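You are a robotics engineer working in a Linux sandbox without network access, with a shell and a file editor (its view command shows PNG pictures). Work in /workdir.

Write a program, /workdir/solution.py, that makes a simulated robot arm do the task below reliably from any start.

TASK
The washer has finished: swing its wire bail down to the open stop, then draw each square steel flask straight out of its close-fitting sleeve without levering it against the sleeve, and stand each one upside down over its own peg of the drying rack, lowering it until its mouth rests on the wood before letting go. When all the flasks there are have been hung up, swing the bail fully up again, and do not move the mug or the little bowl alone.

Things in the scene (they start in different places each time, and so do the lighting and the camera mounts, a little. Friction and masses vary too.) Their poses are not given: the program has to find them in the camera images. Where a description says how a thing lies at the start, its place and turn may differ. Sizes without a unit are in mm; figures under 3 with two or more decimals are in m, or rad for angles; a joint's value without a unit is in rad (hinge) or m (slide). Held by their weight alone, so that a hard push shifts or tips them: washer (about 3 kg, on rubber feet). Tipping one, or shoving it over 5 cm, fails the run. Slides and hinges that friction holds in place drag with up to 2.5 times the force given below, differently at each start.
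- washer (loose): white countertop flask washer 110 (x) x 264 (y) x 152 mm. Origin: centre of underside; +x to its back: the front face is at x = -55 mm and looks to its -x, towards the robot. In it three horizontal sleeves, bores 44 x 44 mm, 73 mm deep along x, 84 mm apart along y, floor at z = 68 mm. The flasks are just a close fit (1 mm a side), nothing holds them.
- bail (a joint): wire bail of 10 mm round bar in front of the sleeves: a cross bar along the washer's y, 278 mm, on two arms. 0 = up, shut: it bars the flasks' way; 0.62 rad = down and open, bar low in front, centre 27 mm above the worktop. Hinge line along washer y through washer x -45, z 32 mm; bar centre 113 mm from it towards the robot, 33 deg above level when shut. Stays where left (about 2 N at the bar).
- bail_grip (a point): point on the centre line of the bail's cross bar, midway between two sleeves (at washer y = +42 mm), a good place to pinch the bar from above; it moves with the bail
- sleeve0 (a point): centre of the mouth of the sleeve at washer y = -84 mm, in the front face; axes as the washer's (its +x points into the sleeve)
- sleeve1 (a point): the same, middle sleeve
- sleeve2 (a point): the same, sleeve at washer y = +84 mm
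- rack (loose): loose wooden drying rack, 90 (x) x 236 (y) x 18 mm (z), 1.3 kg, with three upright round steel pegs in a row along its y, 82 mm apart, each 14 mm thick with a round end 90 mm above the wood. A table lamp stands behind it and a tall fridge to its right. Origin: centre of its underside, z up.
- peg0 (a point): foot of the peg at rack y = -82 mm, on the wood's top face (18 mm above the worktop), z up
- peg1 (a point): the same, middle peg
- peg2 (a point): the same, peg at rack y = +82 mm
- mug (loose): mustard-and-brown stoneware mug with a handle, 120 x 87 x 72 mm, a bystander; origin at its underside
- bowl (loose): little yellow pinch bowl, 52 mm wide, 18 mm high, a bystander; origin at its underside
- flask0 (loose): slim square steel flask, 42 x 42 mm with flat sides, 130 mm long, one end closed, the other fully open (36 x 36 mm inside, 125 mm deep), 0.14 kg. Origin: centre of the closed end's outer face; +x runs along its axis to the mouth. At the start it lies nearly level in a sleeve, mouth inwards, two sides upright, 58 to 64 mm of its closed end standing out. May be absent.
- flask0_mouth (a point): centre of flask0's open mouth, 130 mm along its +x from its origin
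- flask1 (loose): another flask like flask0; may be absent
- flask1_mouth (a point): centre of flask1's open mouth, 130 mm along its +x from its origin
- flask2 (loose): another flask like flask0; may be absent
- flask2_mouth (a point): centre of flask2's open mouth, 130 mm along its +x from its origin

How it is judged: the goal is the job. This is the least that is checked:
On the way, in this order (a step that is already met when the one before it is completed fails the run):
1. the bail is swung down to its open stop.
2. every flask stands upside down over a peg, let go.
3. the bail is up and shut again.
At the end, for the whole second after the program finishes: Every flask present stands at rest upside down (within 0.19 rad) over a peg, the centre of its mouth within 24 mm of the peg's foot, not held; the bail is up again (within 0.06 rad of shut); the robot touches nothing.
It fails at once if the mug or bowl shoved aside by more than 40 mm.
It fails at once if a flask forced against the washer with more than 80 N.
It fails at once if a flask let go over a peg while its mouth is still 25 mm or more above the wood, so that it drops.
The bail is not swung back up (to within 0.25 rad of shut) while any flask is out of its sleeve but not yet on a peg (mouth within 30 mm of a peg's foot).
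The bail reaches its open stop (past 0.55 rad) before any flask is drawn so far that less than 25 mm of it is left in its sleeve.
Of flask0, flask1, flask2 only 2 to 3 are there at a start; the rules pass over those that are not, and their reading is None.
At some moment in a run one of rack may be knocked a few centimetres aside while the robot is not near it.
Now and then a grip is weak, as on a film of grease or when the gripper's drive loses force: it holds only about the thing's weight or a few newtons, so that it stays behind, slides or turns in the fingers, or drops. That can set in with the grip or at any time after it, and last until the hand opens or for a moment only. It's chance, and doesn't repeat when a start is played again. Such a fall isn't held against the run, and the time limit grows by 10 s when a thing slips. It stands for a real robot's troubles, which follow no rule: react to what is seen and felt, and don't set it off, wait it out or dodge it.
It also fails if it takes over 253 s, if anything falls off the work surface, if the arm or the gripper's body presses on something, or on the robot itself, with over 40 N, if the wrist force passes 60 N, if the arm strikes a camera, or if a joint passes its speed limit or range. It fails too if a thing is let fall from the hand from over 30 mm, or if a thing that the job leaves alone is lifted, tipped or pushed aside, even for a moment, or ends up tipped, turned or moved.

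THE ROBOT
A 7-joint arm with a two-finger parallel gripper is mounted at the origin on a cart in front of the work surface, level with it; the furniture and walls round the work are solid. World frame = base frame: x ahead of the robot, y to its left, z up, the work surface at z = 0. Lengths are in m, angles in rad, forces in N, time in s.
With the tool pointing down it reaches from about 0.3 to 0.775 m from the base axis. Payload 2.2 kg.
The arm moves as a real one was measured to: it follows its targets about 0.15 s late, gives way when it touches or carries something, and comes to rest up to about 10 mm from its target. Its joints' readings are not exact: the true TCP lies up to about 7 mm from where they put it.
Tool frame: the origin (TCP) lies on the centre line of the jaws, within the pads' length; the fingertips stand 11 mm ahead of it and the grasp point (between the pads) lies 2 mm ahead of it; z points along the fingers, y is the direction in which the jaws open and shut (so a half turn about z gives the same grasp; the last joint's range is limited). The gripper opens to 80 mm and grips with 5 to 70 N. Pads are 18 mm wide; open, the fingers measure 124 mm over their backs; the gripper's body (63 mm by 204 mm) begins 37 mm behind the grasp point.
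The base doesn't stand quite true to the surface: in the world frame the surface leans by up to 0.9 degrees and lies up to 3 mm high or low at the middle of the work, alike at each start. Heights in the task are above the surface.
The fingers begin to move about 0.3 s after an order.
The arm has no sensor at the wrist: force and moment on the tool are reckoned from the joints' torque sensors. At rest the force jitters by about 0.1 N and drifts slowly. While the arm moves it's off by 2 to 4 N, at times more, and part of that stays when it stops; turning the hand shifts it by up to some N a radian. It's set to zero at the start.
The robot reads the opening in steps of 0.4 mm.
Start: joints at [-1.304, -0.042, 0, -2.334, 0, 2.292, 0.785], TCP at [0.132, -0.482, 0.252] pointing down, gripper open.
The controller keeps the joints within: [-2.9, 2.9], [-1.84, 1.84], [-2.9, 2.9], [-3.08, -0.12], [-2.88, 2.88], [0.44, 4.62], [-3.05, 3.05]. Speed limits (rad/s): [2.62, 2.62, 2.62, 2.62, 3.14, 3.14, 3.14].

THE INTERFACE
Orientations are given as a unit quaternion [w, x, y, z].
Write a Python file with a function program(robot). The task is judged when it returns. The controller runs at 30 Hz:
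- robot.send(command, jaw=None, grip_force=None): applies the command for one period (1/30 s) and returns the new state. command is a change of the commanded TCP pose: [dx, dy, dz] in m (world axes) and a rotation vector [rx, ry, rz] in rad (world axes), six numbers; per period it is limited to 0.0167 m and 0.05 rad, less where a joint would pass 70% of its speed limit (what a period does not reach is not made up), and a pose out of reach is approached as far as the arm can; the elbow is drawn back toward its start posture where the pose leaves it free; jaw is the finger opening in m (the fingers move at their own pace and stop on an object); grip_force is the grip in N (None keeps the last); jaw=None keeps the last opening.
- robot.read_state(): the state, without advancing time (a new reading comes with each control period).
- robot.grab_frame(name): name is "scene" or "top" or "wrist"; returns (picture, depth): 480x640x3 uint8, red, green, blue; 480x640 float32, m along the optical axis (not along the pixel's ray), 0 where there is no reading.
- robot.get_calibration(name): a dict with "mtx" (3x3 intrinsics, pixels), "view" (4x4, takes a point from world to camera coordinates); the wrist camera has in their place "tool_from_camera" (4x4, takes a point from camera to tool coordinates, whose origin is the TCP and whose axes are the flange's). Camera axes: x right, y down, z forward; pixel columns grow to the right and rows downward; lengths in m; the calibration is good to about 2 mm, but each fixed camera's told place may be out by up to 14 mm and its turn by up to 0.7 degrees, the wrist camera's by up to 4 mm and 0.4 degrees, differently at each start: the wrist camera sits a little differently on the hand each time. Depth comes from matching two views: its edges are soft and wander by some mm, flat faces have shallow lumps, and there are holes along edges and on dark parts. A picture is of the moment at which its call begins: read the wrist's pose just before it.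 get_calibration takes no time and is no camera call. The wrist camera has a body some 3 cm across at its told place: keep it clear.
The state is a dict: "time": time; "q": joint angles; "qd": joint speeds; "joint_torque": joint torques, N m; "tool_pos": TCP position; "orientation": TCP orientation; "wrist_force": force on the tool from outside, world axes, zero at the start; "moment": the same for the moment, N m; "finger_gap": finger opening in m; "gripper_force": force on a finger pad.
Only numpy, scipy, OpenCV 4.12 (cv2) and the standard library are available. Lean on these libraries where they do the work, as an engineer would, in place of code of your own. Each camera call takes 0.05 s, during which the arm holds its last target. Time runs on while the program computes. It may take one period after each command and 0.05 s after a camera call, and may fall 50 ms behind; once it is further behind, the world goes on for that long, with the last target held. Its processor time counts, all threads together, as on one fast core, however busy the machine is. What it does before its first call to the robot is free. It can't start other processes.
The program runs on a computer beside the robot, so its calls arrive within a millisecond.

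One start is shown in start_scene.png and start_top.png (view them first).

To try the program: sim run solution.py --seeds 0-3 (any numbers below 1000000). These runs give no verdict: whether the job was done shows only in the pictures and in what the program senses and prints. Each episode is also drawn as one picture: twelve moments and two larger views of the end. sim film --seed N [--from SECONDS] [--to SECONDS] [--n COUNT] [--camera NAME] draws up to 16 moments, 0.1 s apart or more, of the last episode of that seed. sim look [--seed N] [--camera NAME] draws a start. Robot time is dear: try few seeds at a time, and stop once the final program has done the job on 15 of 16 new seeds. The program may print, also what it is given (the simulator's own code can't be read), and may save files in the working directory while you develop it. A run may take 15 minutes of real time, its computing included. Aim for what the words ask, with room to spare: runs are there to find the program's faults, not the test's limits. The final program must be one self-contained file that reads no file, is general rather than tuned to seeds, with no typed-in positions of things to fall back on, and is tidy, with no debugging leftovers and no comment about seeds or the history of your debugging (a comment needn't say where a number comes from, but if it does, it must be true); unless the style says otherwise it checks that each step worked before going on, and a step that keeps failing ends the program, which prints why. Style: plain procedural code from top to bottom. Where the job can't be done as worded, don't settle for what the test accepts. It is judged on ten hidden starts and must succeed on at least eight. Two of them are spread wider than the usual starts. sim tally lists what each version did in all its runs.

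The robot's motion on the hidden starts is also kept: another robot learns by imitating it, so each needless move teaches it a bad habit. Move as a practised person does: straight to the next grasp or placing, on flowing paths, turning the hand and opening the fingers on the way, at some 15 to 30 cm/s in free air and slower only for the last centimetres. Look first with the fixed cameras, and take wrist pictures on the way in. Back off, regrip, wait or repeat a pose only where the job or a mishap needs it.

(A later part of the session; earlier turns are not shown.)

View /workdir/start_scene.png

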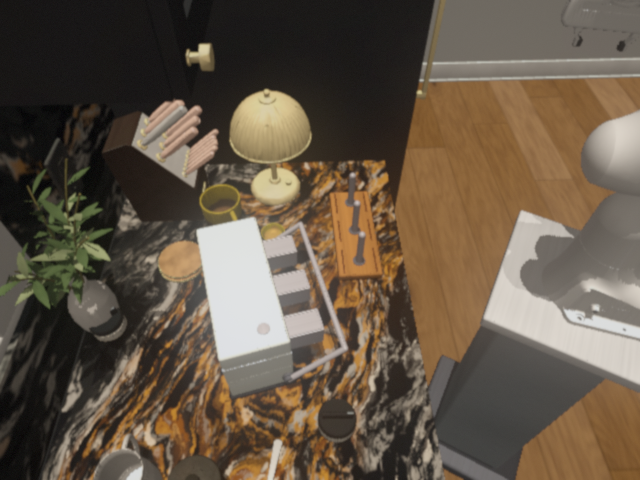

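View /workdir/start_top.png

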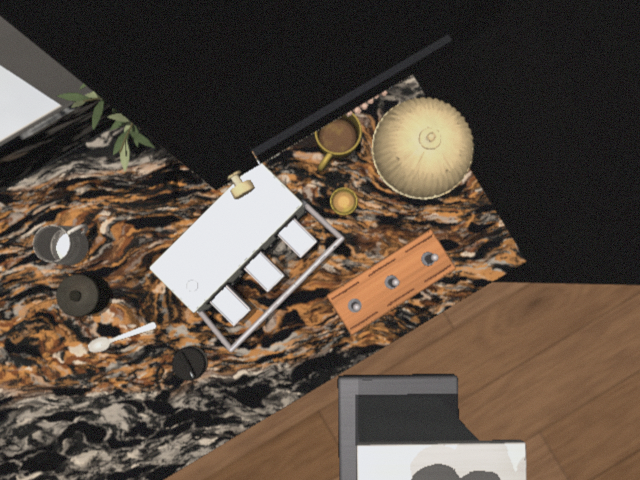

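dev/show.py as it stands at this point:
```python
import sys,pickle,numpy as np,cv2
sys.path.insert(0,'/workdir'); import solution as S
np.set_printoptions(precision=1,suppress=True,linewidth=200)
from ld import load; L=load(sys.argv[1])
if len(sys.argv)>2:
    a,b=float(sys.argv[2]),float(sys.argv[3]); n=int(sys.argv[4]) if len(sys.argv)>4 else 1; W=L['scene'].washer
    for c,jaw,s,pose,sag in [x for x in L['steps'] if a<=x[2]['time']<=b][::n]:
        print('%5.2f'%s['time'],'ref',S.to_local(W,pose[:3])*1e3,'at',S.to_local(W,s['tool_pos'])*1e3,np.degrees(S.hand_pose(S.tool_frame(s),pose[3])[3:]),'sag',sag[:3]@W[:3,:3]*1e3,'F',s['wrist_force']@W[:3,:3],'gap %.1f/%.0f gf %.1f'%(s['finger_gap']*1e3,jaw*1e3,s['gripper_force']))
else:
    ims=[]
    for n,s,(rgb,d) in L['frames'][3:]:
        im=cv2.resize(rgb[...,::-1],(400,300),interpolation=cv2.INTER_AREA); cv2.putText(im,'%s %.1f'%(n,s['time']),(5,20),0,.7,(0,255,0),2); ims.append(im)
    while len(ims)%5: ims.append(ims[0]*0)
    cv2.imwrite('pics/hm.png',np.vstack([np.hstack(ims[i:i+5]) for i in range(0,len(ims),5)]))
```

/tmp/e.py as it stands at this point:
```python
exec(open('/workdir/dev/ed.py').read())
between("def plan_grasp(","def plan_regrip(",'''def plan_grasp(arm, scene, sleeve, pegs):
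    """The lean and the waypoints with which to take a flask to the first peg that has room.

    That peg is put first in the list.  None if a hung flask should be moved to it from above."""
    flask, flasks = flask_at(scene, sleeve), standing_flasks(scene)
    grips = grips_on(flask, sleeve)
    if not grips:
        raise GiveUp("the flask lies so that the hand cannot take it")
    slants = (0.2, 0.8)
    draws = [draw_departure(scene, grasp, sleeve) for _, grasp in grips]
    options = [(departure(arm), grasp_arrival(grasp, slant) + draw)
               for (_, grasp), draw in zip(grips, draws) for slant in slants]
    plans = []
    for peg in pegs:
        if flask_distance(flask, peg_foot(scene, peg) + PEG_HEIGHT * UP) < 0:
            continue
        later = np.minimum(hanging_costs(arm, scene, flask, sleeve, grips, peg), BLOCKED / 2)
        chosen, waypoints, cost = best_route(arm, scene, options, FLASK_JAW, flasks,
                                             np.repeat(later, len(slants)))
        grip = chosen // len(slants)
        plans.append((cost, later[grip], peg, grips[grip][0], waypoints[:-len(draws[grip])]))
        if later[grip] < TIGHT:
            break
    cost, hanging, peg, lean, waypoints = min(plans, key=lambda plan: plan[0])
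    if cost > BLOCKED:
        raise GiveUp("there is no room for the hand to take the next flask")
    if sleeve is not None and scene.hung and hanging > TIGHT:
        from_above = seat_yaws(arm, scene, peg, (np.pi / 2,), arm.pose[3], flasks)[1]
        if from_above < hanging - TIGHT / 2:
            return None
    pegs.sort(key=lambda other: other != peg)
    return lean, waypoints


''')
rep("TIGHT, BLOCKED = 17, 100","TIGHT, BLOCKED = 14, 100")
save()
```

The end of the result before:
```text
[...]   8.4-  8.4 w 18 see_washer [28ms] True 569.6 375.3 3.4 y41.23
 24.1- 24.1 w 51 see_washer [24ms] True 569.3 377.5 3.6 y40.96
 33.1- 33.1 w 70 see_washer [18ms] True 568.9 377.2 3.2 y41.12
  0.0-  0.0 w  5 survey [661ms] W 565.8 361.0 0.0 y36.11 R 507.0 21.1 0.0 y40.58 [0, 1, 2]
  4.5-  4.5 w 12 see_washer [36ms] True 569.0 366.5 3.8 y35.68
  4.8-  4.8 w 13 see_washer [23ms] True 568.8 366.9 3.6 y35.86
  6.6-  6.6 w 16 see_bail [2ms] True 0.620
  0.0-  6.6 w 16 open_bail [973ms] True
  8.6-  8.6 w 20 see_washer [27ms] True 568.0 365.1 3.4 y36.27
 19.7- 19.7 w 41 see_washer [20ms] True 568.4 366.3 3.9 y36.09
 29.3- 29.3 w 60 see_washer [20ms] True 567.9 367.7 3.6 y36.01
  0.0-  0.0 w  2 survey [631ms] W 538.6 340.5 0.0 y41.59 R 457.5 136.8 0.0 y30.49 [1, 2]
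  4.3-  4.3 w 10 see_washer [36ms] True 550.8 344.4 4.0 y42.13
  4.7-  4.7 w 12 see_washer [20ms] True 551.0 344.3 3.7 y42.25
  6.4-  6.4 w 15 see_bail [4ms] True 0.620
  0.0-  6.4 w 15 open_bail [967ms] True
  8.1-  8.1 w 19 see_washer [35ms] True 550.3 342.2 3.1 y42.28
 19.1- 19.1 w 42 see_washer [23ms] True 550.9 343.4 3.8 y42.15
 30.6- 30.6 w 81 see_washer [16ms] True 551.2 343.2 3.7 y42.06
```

```bash
cd /workdir && grep -E "rack|lower|carry|held" data/run63.txt | head -24; python dev/show.py 63
```

View /workdir/pics/hm.png

```text
  4.5-  4.5 w 10 see_rack [4ms] True 477.3 103.7 1.2 y-8.09
  9.3-  9.3 w 20 check_rack [55ms] True 472.9 99.9 1.1 y-4.74
  9.3-  9.3 w 20 plan_carry [227ms] peg 0 yaw 121
 11.2- 11.2 w 23 see_held [12ms] 16.7 15.8 0.1
 11.2- 11.2 w 23 see_rack [4ms] True 472.4 99.4 1.1 y-4.30
 11.8- 11.8 w 24 see_held [12ms] 17.0 15.8 0.1
 11.8- 11.8 w 24 see_rack [4ms] True 473.7 96.6 0.9 y-4.30
 13.0- 13.0 w 27 see_held [11ms] 17.1 15.8 0.2
 13.0- 13.0 w 27 see_rack [4ms] True 473.7 96.6 0.9 y-4.30
  9.7- 13.3 w 27 carry [452ms] arrived
 13.3- 13.3 w 28 check_rack [51ms] True 473.7 96.6 0.9 y-4.30
 13.3- 13.7 w 28 lower_onto_peg [89ms] False h 86.0 F [-2.8  1.9  6.5]
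 13.8- 13.8 w 29 check_rack [50ms] True 473.7 96.6 0.9 y-4.30
 13.8- 13.8 w 30 plan_carry [280ms] peg 0 yaw 151
 15.1- 15.1 w 32 see_held [11ms] 16.9 15.8 0.3
 15.1- 15.1 w 32 see_rack [4ms] True 473.7 96.6 0.9 y-4.30
 15.6- 15.6 w 33 see_held [8ms] 17.0 15.8 0.2
 15.6- 15.6 w 33 see_rack [0ms] False 484.6 116.7 1.2 y-4.30
 13.8- 15.6 w 33 carry [252ms] rack
 15.8- 15.8 w 34 check_rack [51ms] True 484.6 116.7 1.2 y-4.30
 15.8- 15.8 w 34 plan_carry [272ms] peg 0 yaw 157
 16.0- 16.0 w 35 see_held [11ms] 17.0 15.8 0.2
 16.0- 16.0 w 35 see_rack [4ms] True 484.1 116.1 1.4 y-4.30
 17.1- 17.1 w 37 see_held [8ms] 17.1 15.8 0.3
```

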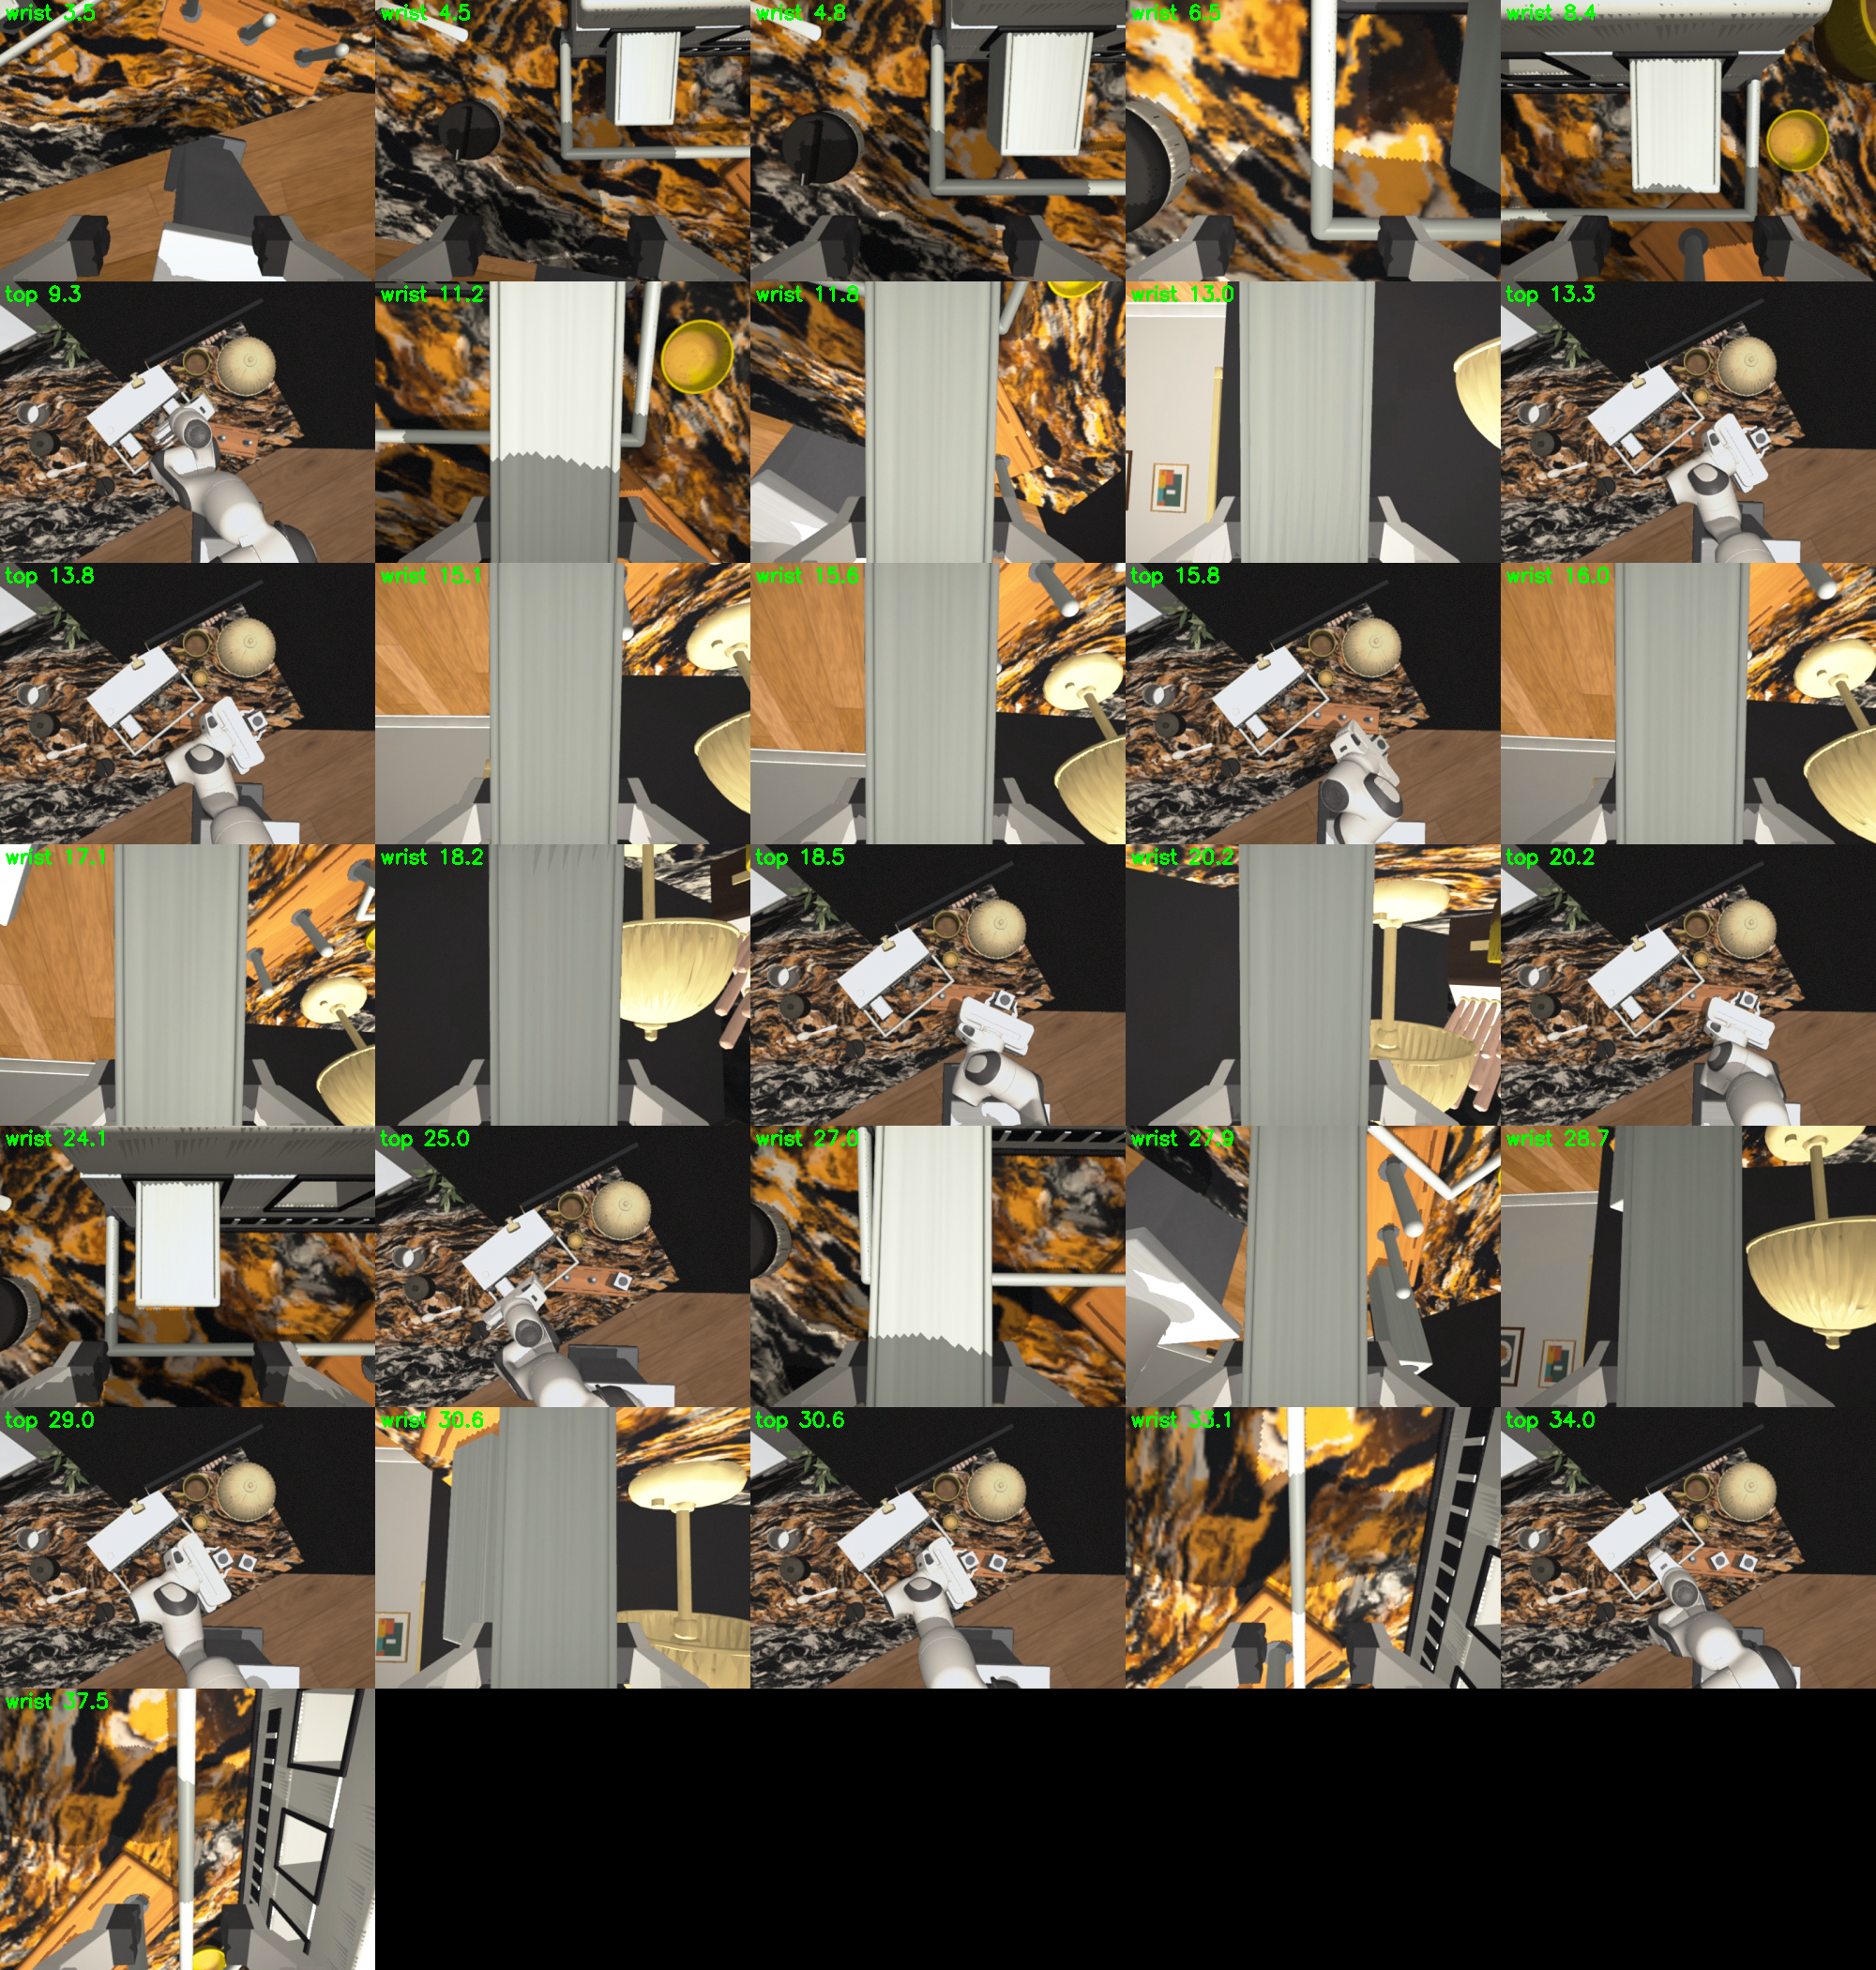

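```bash
cd /workdir && cat > dev/tidy.py <<'E'
import ast,re
src=open('/workdir/solution.py').read(); t=ast.parse(src)
print('long',[i+1 for i,l in enumerate(src.split('\n')) if len(l)>105])
names=[n.id for n in ast.walk(t) if isinstance(n,ast.Name) and isinstance(n.ctx,ast.Load)]
top=[]
for n in t.body:
    if isinstance(n,(ast.FunctionDef,ast.ClassDef)): top.append(n.name)
    if isinstance(n,ast.Assign): top+=[x.id for tt in n.targets for x in ast.walk(tt) if isinstance(x,ast.Name)]
    if isinstance(n,(ast.Import,ast.ImportFrom)): top+=[a.asname or a.name for a in n.names]
print('unused top',[n for n in top if n not in names])
for f in ast.walk(t):
    if isinstance(f,ast.FunctionDef):
        st={n.id for n in ast.walk(f) if isinstance(n,ast.Name) and isinstance(n.ctx,ast.Store)}|{a.arg for a in f.args.args}
        ld={n.id for n in ast.walk(f) if isinstance(n,ast.Name) and isinstance(n.ctx,ast.Load)}
        u=st-ld-{'_'}
        if u: print(f.name,u)
print(re.findall(r'.*(?:seed|debug|TODO|open\().*',src))
E
python dev/tidy.py; diff dev/sol_final_candidate.py solution.py | grep '^>' 
```

```text
long [1088]
unused top ['program']
[]
> LEAST_DRAW, FULL_DRAW = 0.004, 0.016  # of a flask's mouth past the sleeve's, before it is lifted
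> PLAIN_DETOUR, WIDE_DETOUR = (0.0, 0.0, 0.5), (0.05, 0.08, 0.5)
> def route(leave, arrival, detour=PLAIN_DETOUR):
>     """The cheapest way through one of the (departure, arrival) options: index, waypoints, cost.
> 
>     All options are tried by a plain and a wide detour, and the best two by every detour."""
>     def costs(chosen, detours):
>         routes = np.array([[route(*options[k], detour) for detour in detours] for k in chosen])
>         which = np.repeat(chosen, len(detours))
>         cost = route_costs(arm, scene, arm.state["q"], np.concatenate(routes), jaw, flasks,
>                            None if held is None else held[which], bail) + extra[which]
>         length = np.linalg.norm(np.diff(routes[..., :3], axis=2), axis=3).sum(2)
>         return routes, cost.reshape(length.shape) + 3 * length
>     chosen = np.argsort(costs(np.arange(len(options)), [PLAIN_DETOUR, WIDE_DETOUR])[1].min(1))[:2]
>     routes, cost = costs(chosen, DETOURS)
>     best = np.unravel_index(np.argmin(cost), cost.shape)
>     return chosen[best[0]], routes[best], cost[best]
>     places = [(y, pitch) for y in (-0.042, 0.0, 0.042, 0.084, 0.115, 0.145) for pitch in (0.1, 0.2)]
>     off_centre = [30 * max(abs(y) - 0.042, 0) for y, _ in places]
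>                                          off_centre, bail=False)
> def room_to_draw(scene, sleeve):
>     """For each peg, how far out of its sleeve a flask can come before it, or a finger, meets it."""
>     x, y, _ = to_local(scene.washer, np.array([peg_foot(scene, peg) for peg in range(len(PEG_Y))])).T
>     return np.where(np.abs(y - SLEEVE_Y[sleeve]) < 0.06, FRONT_X - FLASK_SIZE[0] - PEG_RADIUS - x, np.inf)
> 
> 
> def allow_for_nudge(scene, sleeve):
>     """Whether drawing a flask may touch a peg; if it must, note how that slides and turns the rack."""
>     if sleeve is None:
>         return False
>     spare = room_to_draw(scene, sleeve)
>     peg, out = np.argmin(spare), -scene.washer[:3, 0]
>     lever = np.cross(PEG_Y[peg] * scene.rack[:3, 1], out)[2]
>     turn = lever * 12 / np.sum(RACK_SIZE[:2] ** 2)
>     slide = max(LEAST_DRAW - spare[peg], 0) / (1 + lever * turn)
>     scene.rack = displaced(scene.rack, slide * np.r_[out, turn * UP])
>     return spare[peg] < FULL_DRAW
> 
> 
>     """Waypoints that draw a flask straight out of its sleeve, or lift it if it is in none.
> 
>     With a peg close behind, the flask goes just clear and its closed end is tipped up more steeply."""
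>     clear = np.clip(room_to_draw(scene, sleeve).min() - 0.006, LEAST_DRAW, FULL_DRAW)
>     lifted = waypoint(level, BRISK + 0.03, (inside + clear + 0.002) * out + 0.075 * UP)
>     lifted[4] = np.interp(clear, [LEAST_DRAW, FULL_DRAW], [min(level[4] - 0.45, 0.0), 0.0])
>             waypoint(level, SLOW, (inside + clear) * out), lifted]
>     """Whether the wrist camera shows something just as tall as a peg beside the lowered flask."""
>     points = points[np.linalg.norm(points[:, :2] - flask[:2, 3], axis=1) < 0.055]
>     points = points[(flask_distance(flask, points) > 0.007) & (clutter_distance(scene, points) > 0.008)]
>     below_tip = peg_foot(scene, 0)[2] + PEG_HEIGHT - points[:, 2]
>     shaft, taller = points[np.abs(below_tip - 0.017) < 0.015, :2], points[below_tip < -0.01, :2]
>     return np.sum(cKDTree(taller).query(shaft)[0] > 0.01) > 150
>     look |= allow_for_nudge(scene, sleeve)
>     allow_for_nudge(scene, sleeve)
```

```bash
cd /workdir && python - <<'E'
exec(open('/workdir/dev/ed.py').read())
rep('''    return np.where(np.abs(y - SLEEVE_Y[sleeve]) < 0.06, FRONT_X - FLASK_SIZE[0] - PEG_RADIUS - x, np.inf)
''','''    in_line = np.abs(y - SLEEVE_Y[sleeve]) < 0.06
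    return np.where(in_line, FRONT_X - FLASK_SIZE[0] - PEG_RADIUS - x, np.inf)
''')
save()
E
python dev/tidy.py; md5sum solution.py; cp solution.py dev/sol_final_candidate.py; sim run solution.py --seeds 300-307 2>&1 | tail -70
```

```text
long []
unused top ['program']
[]
becb68addada2f919836e9d23d7e3f04  solution.py
seed 300: ran (32.22 s, 1.23 s of it while the program computed)
  peaks (forces smoothed over 0.04 s; joint_speed as a share of its limit): {'wrist_N': 15.77, 'joint_speed': 0.62}
  printed:
    2 flasks hung up and the bail shut
seed 301: ran (46.97 s, 1.9 s of it while the program computed)
  peaks (forces smoothed over 0.04 s; joint_speed as a share of its limit): {'wrist_N': 12.8, 'joint_speed': 0.66}
  printed:
    the grip on the flask has failed
    3 flasks hung up and the bail shut
seed 302: ran (41.34 s, 1.68 s of it while the program computed)
  peaks (forces smoothed over 0.04 s; joint_speed as a share of its limit): {'wrist_N': 17.18, 'joint_speed': 0.62}
  printed:
    3 flasks hung up and the bail shut
seed 303: ran (44.81 s, 1.68 s of it while the program computed)
  peaks (forces smoothed over 0.04 s; joint_speed as a share of its limit): {'wrist_N': 15.03, 'joint_speed': 0.6}
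  printed:
    3 flasks hung up and the bail shut
seed 304: ran (49.51 s, 2.11 s of it while the program computed)
  peaks (forces smoothed over 0.04 s; joint_speed as a share of its limit): {'wrist_N': 11.58, 'joint_speed': 0.58}
  printed:
    the grip on the flask has failed
    the grip on the flask has failed
    3 flasks hung up and the bail shut
seed 305: ran (49.02 s, 1.37 s of it while the program computed)
  peaks (forces smoothed over 0.04 s; joint_speed as a share of its limit): {'wrist_N': 11.18, 'joint_speed': 0.6}
  printed:
    the rack has moved by 15 mm
    3 flasks hung up and the bail shut
seed 306: ran (45.05 s, 1.65 s of it while the program computed)
  peaks (forces smoothed over 0.04 s; joint_speed as a share of its limit): {'wrist_N': 12.17, 'joint_speed': 0.6}
  printed:
    3 flasks hung up and the bail shut
seed 307: ran (43.53 s, 1.62 s of it while the program computed)
  peaks (forces smoothed over 0.04 s; joint_speed as a share of its limit): {'wrist_N': 13.36, 'joint_speed': 0.56}
  printed:
    3 flasks hung up and the bail shut
seed 300 drawn, picture: /workdir/pics/film_123_300.png
seed 301 drawn, picture: /workdir/pics/film_123_301.png
seed 302 drawn, picture: /workdir/pics/film_123_302.png
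seed 303 drawn, picture: /workdir/pics/film_123_303.png
seed 304 drawn, picture: /workdir/pics/film_123_304.png
seed 305 drawn, picture: /workdir/pics/film_123_305.png
seed 306 drawn, picture: /workdir/pics/film_123_306.png
seed 307 drawn, picture: /workdir/pics/film_123_307.png
8 run
```

```bash
cd /workdir && sim run solution.py --seeds 308-315 2>&1 | tail -70; sim tally | tail -3
```

```text
seed 308: ran (41.4 s, 1.57 s of it while the program computed)
  peaks (forces smoothed over 0.04 s; joint_speed as a share of its limit): {'wrist_N': 13.74, 'joint_speed': 0.54}
  printed:
    the rack has moved by 29 mm
    3 flasks hung up and the bail shut
seed 309: ran (33.24 s, 1.27 s of it while the program computed)
  peaks (forces smoothed over 0.04 s; joint_speed as a share of its limit): {'wrist_N': 14.55, 'joint_speed': 0.62}
  printed:
    the rack has moved by 27 mm
    2 flasks hung up and the bail shut
seed 310: ran (44.3 s, 1.67 s of it while the program computed)
  peaks (forces smoothed over 0.04 s; joint_speed as a share of its limit): {'wrist_N': 10.91, 'joint_speed': 0.61}
  printed:
    3 flasks hung up and the bail shut
seed 311: ran (33.9 s, 1.37 s of it while the program computed)
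  peaks (forces smoothed over 0.04 s; joint_speed as a share of its limit): {'wrist_N': 9.59, 'joint_speed': 0.56}
  printed:
    2 flasks hung up and the bail shut
seed 312: ran (39.18 s, 1.57 s of it while the program computed)
  peaks (forces smoothed over 0.04 s; joint_speed as a share of its limit): {'wrist_N': 17.48, 'joint_speed': 0.57}
  printed:
    the hand met something; stopping
    the rack has moved by 34 mm
    the peg is not as planned
    2 flasks hung up and the bail shut
seed 313: ran (34.87 s, 1.23 s of it while the program computed)
  peaks (forces smoothed over 0.04 s; joint_speed as a share of its limit): {'wrist_N': 13.4, 'joint_speed': 0.62}
  printed:
    2 flasks hung up and the bail shut
seed 314: ran (42.36 s, 1.62 s of it while the program computed)
  peaks (forces smoothed over 0.04 s; joint_speed as a share of its limit): {'wrist_N': 13.11, 'joint_speed': 0.56}
  printed:
    3 flasks hung up and the bail shut
seed 315: ran (52.13 s, 2.12 s of it while the program computed)
  peaks (forces smoothed over 0.04 s; joint_speed as a share of its limit): {'wrist_N': 13.01, 'joint_speed': 0.59}
  printed:
    the grip on the flask has failed
    the peg is not as planned
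    the rack has moved by 48 mm
    the hand met something; stopping
    3 flasks hung up and the bail shut
seed 308 drawn, picture: /workdir/pics/film_131_308.png
seed 309 drawn, picture: /workdir/pics/film_131_309.png
seed 310 drawn, picture: /workdir/pics/film_131_310.png
seed 311 drawn, picture: /workdir/pics/film_131_311.png
seed 312 drawn, picture: /workdir/pics/film_131_312.png
seed 313 drawn, picture: /workdir/pics/film_131_313.png
seed 314 drawn, picture: /workdir/pics/film_131_314.png
seed 315 drawn, picture: /workdir/pics/film_131_315.png
8 run
version 17, dev/run.py: 4 runs, on seeds 12,26,206-207; peak wrist force 16 N, highest fall 0 mm, largest shift of a thing to be left alone 0 mm
version 18, dev/run.py: 3 runs, on seeds 3,12,206; peak wrist force 14 N, highest fall 2 mm, largest shift of a thing to be left alone 0 mm
version 19, solution.py as it stands: 16 runs, on seeds 300-315; peak wrist force 18 N, highest fall 2 mm, largest shift of a thing to be left alone 0 mm
```

```bash
cd /workdir && python - <<'E'
import cv2,numpy as np
for name,k,seeds in (('a',123,range(300,308)),('b',131,range(308,316))):
    ims=[]
    for s in seeds:
        im=cv2.imread(f'pics/film_{k}_{s}.png'); top=im[675+60:675+400,600+120:600+540]; sc=cv2.resize(im[450+50:450+200,900+90:900+250],(362,340),interpolation=cv2.INTER_CUBIC)
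        t=np.hstack([top,sc]).copy(); cv2.putText(t,str(s),(5,25),0,.9,(0,255,0),2); ims.append(t)
    cv2.imwrite(f'pics/end_{name}.png',np.vstack([np.hstack(ims[i:i+2]) for i in range(0,8,2)]))
E
```

View /workdir/pics/end_a.png

View /workdir/pics/end_b.png

View /workdir/pics/film_131_312.png

View /workdir/pics/film_131_315.png

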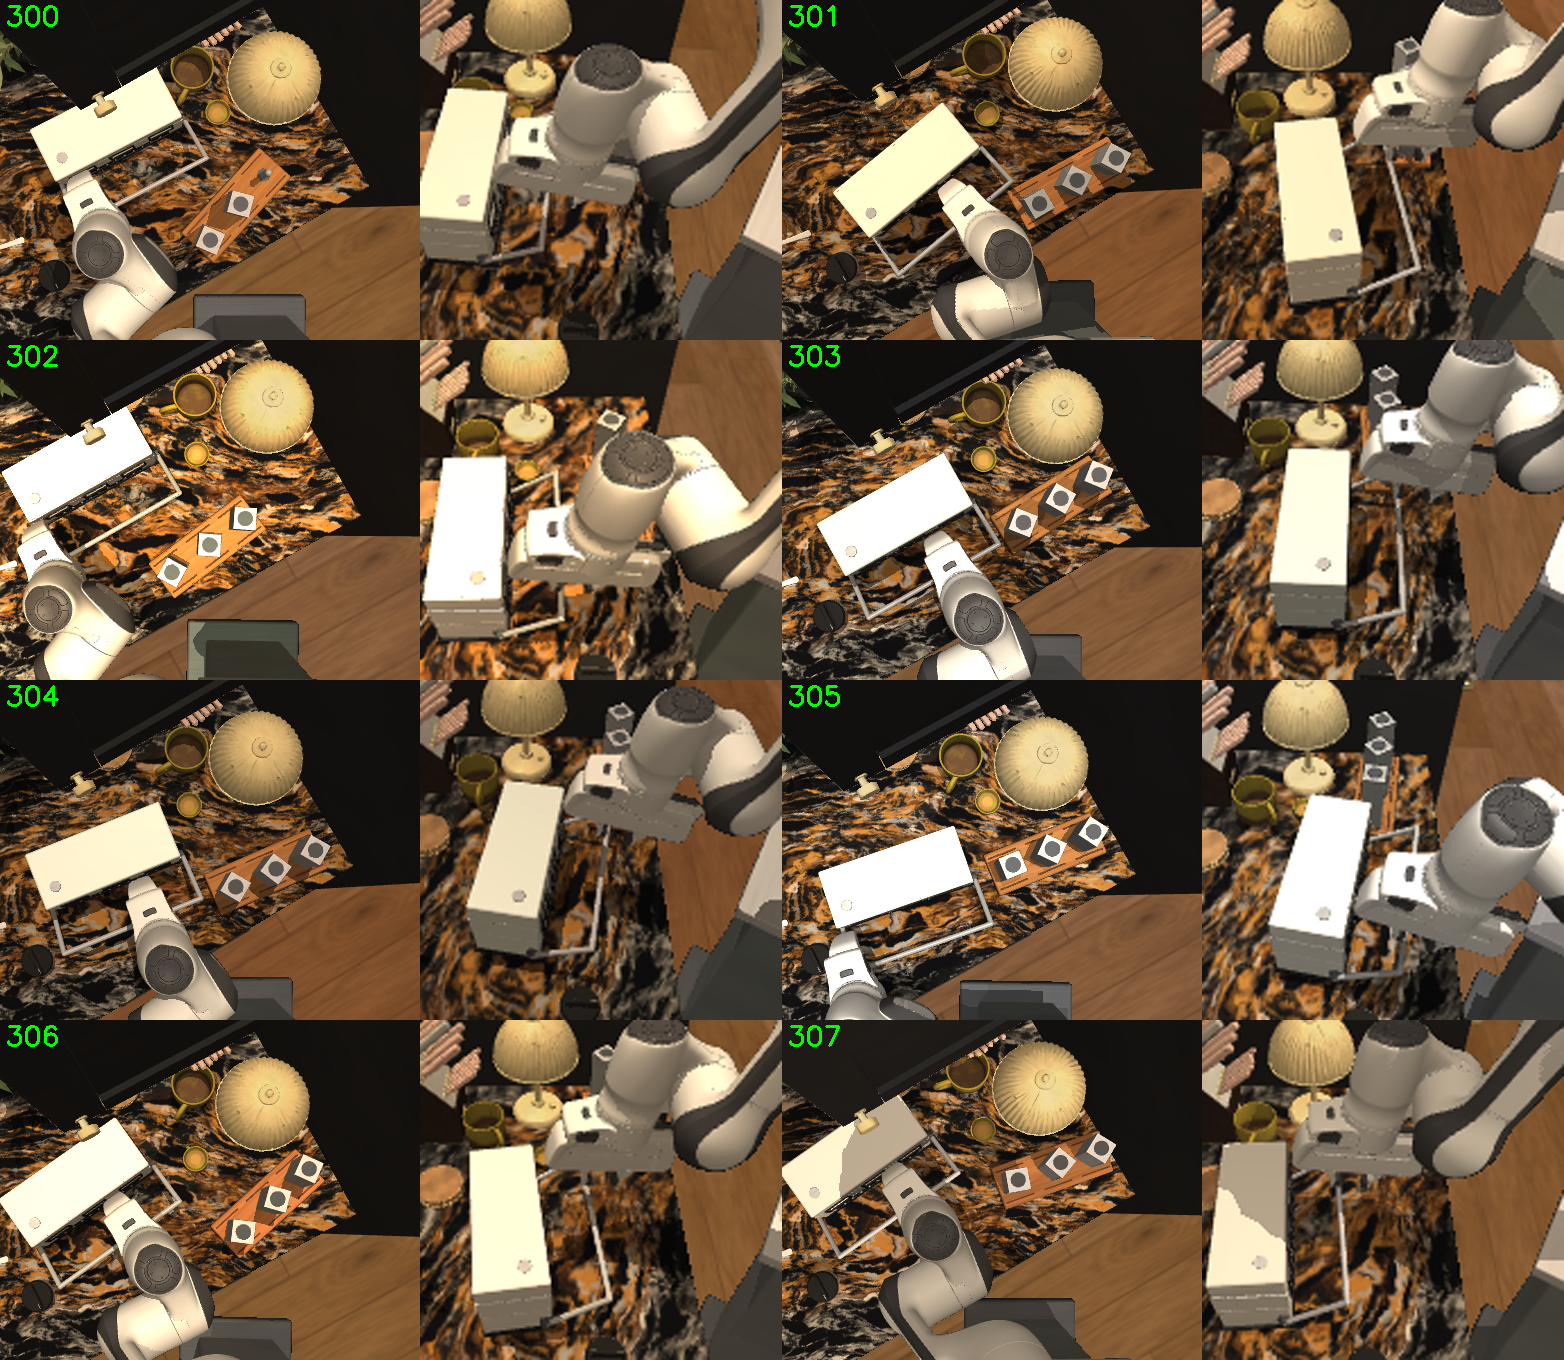

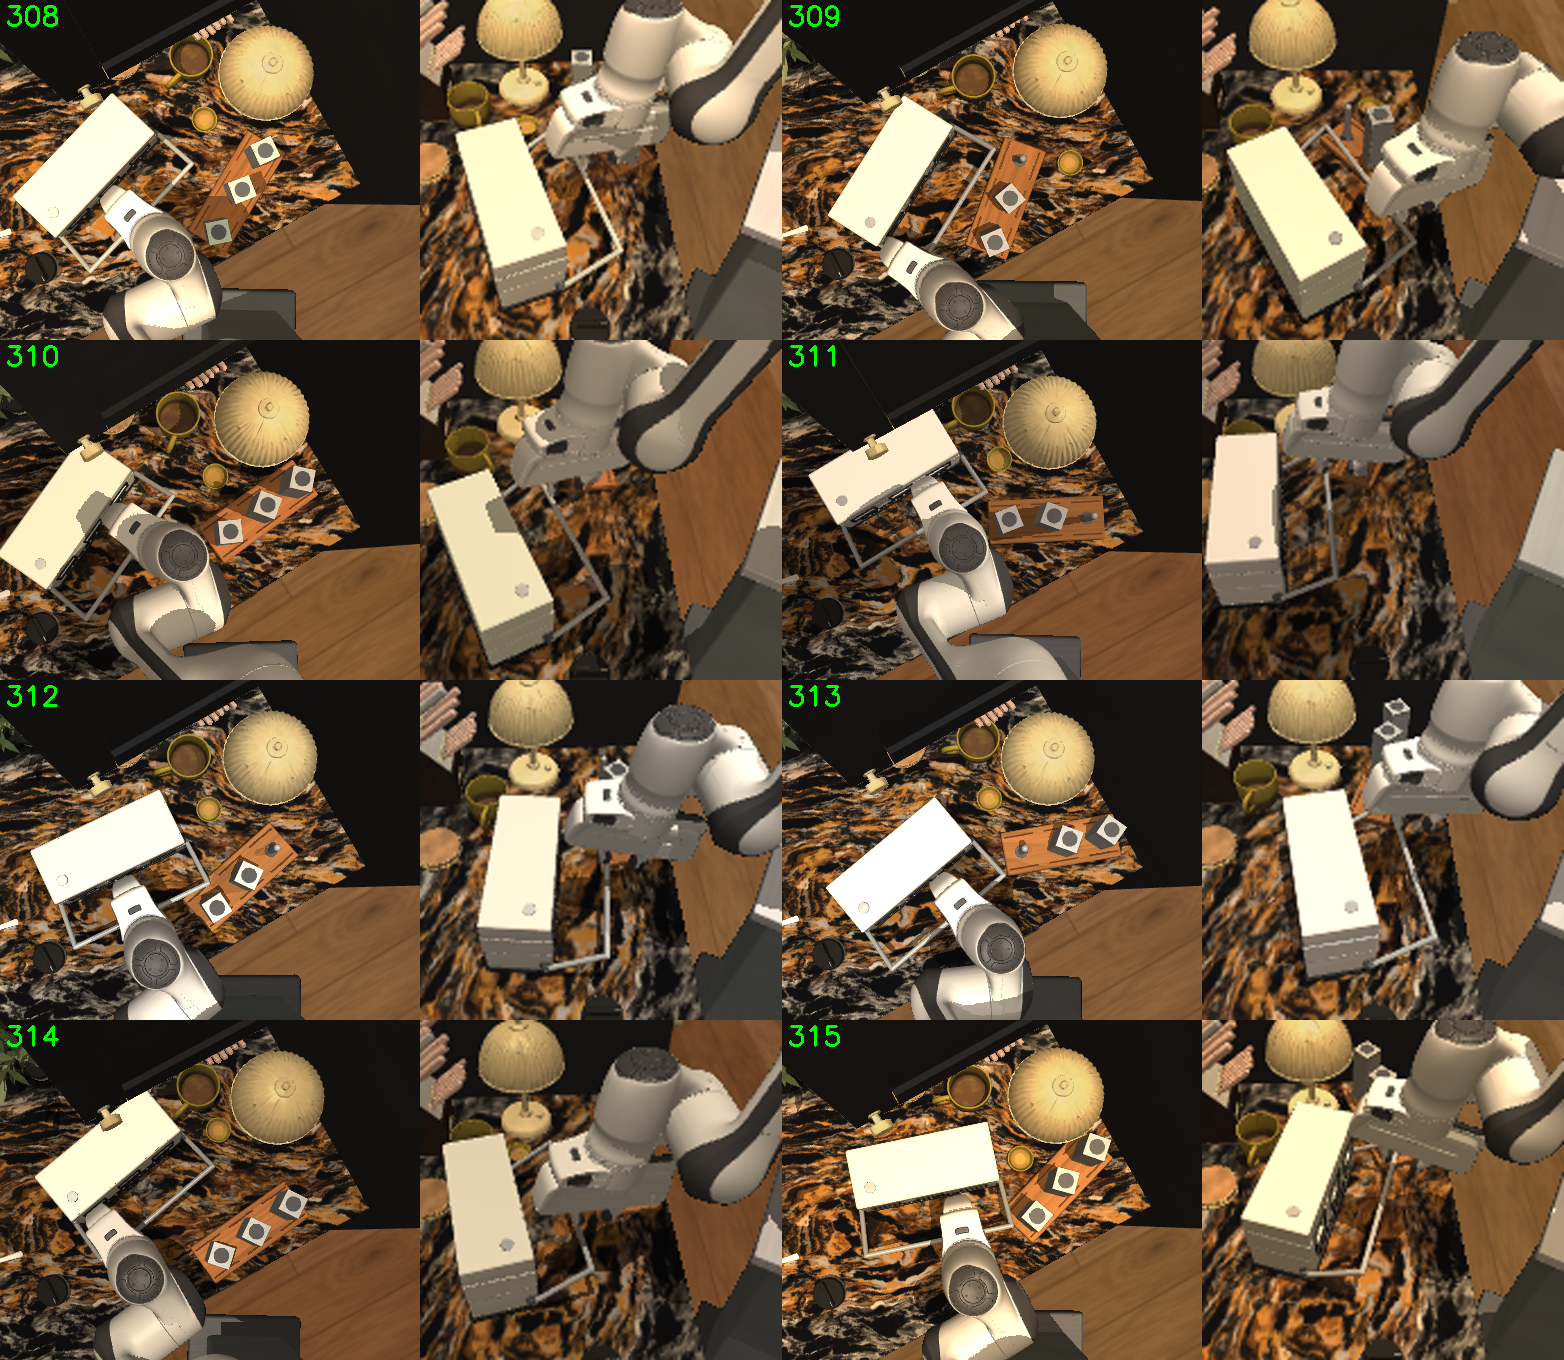

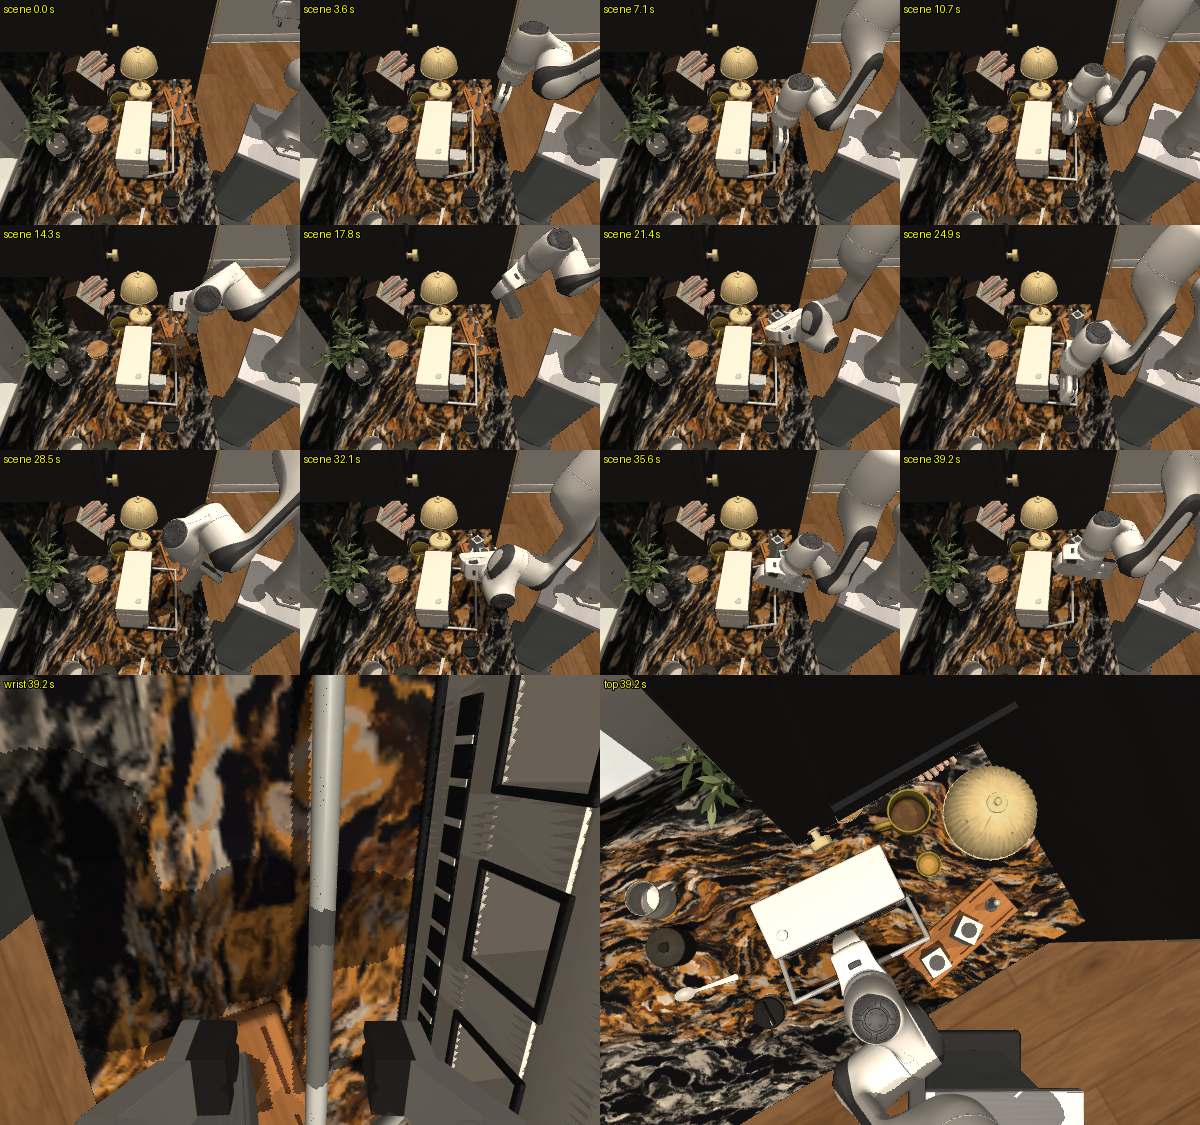

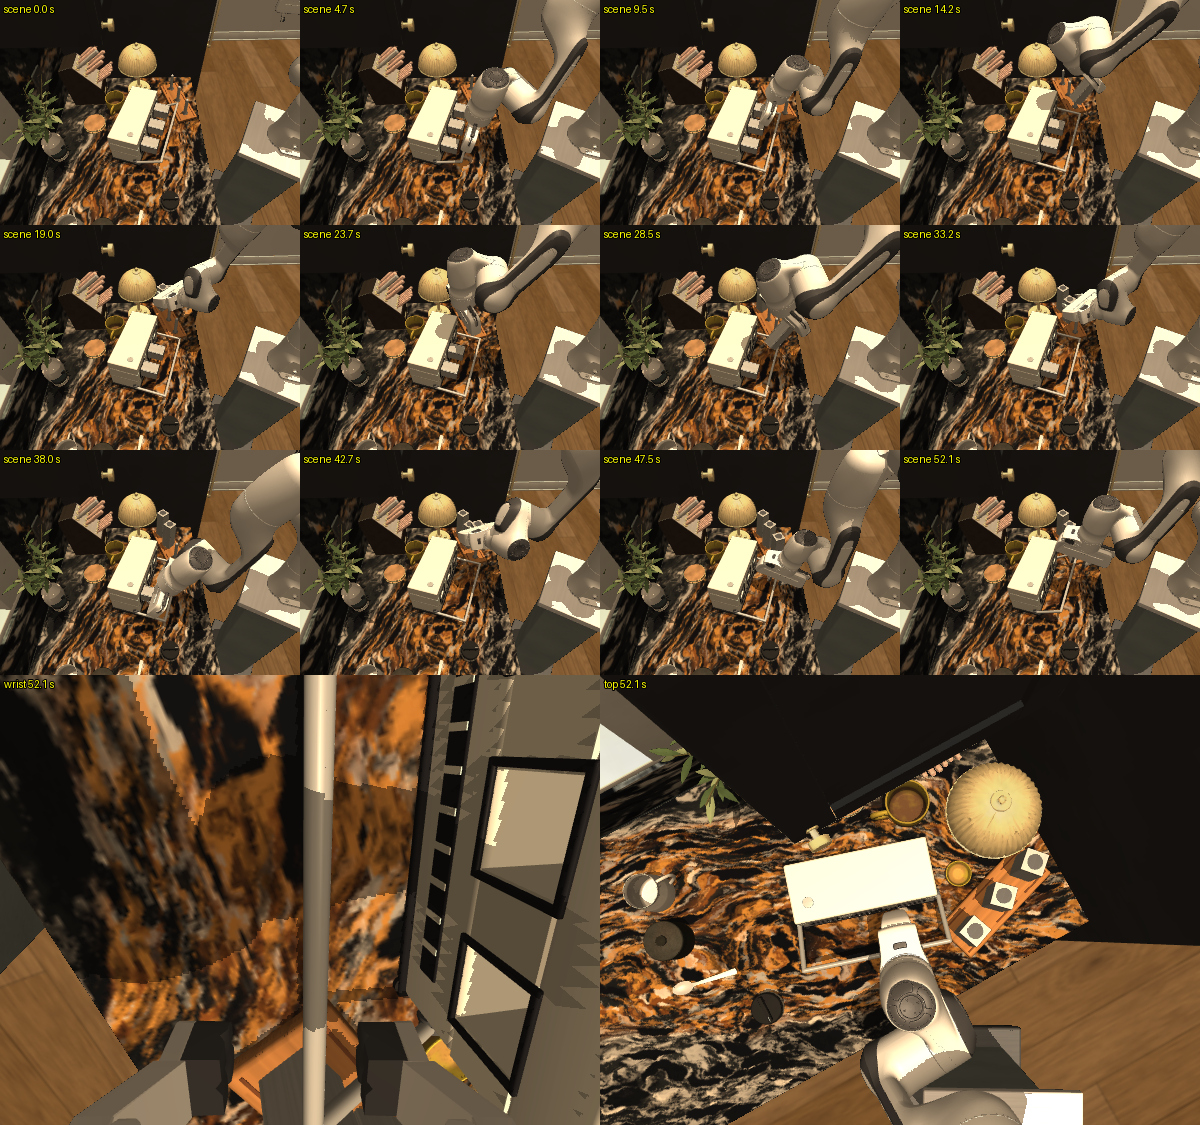

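```bash
cd /workdir && sim film --seed 312 --from 4.4 --to 8.9 --n 16 --camera wrist; sim film --seed 315 --from 21.5 --to 26 --n 16 --camera top
```

```text
picture: /workdir/pics/part_1_312.png
picture: /workdir/pics/part_2_315.png
```

View /workdir/pics/part_1_312.png

View /workdir/pics/part_2_315.png

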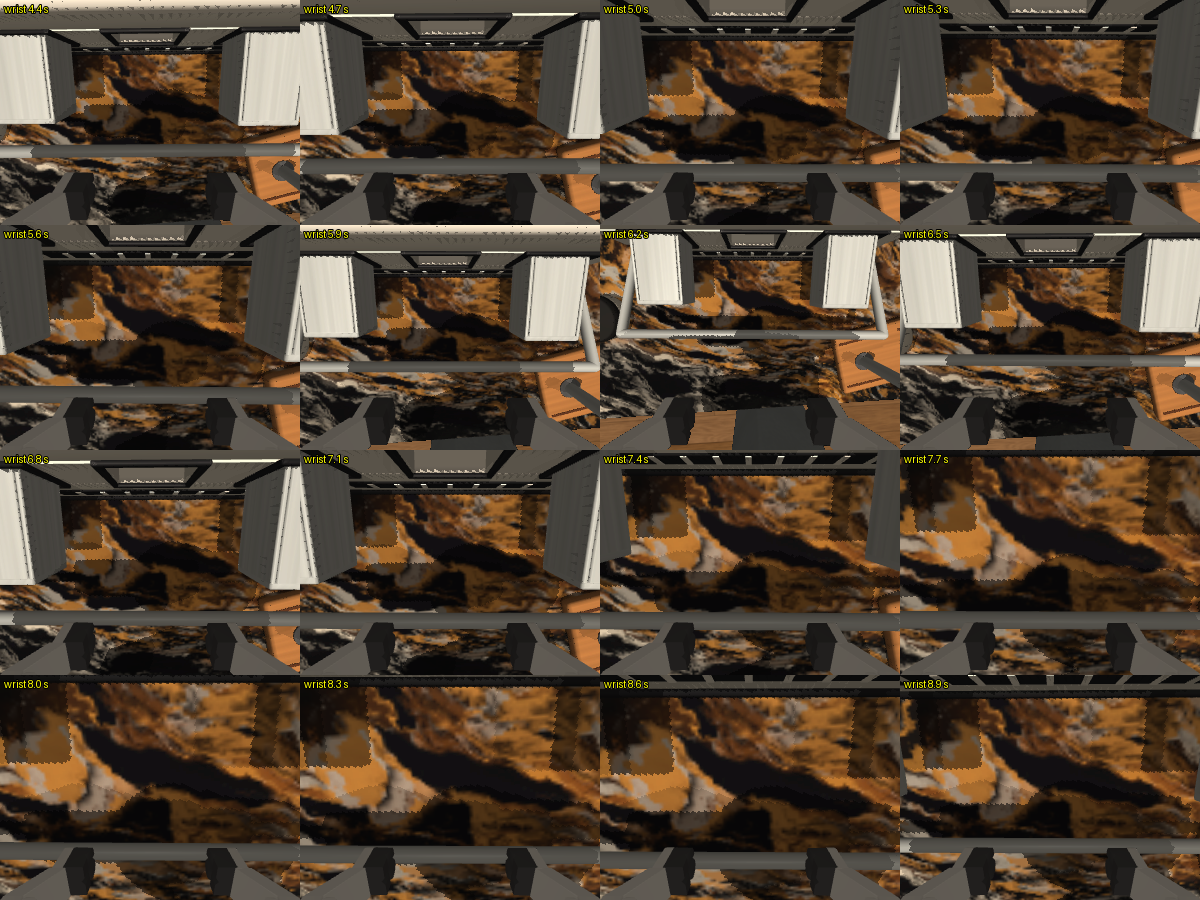

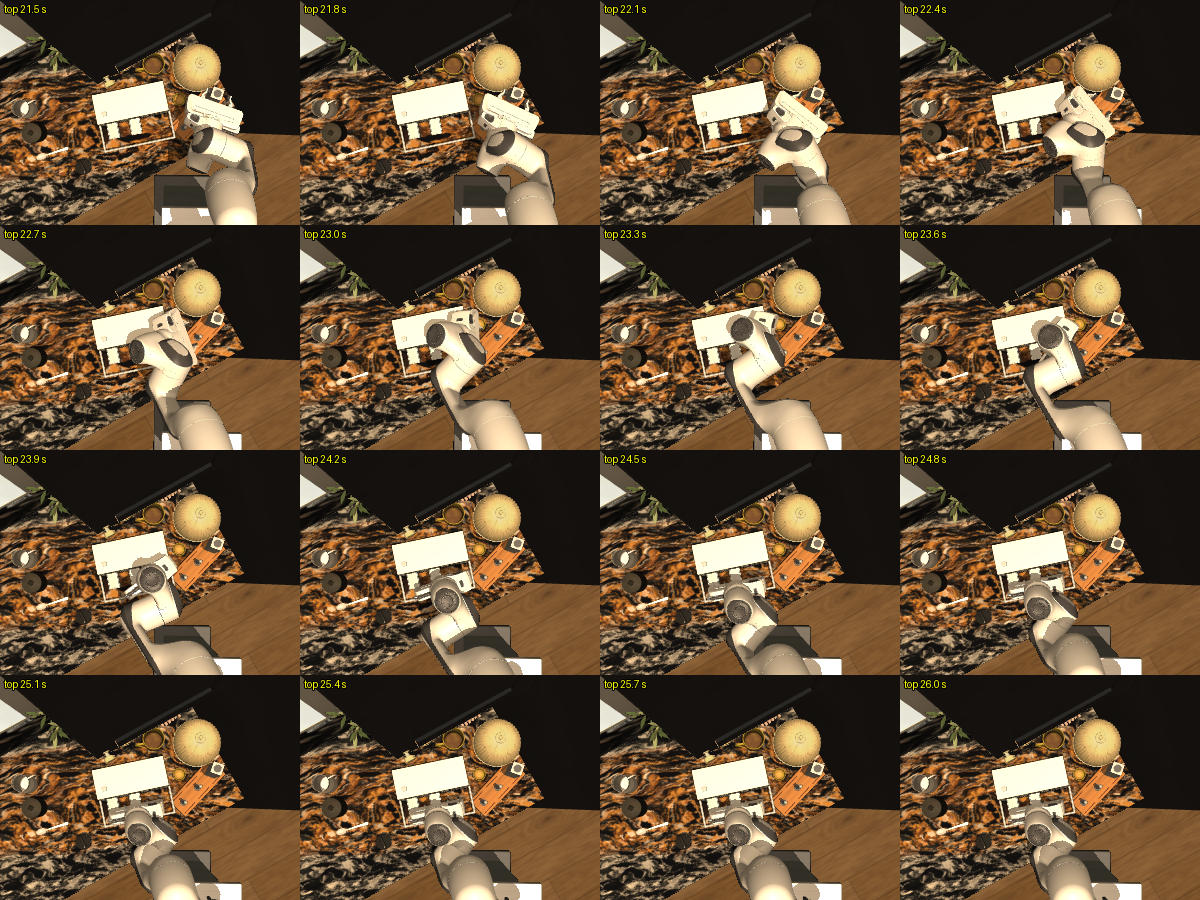

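```bash
cd /workdir && cmp solution.py dev/sol_final_candidate.py && echo same; sim tally | tail -1
```

```text
same
version 19, solution.py as it stands: 16 runs, on seeds 300-315; peak wrist force 18 N, highest fall 2 mm, largest shift of a thing to be left alone 0 mm
```

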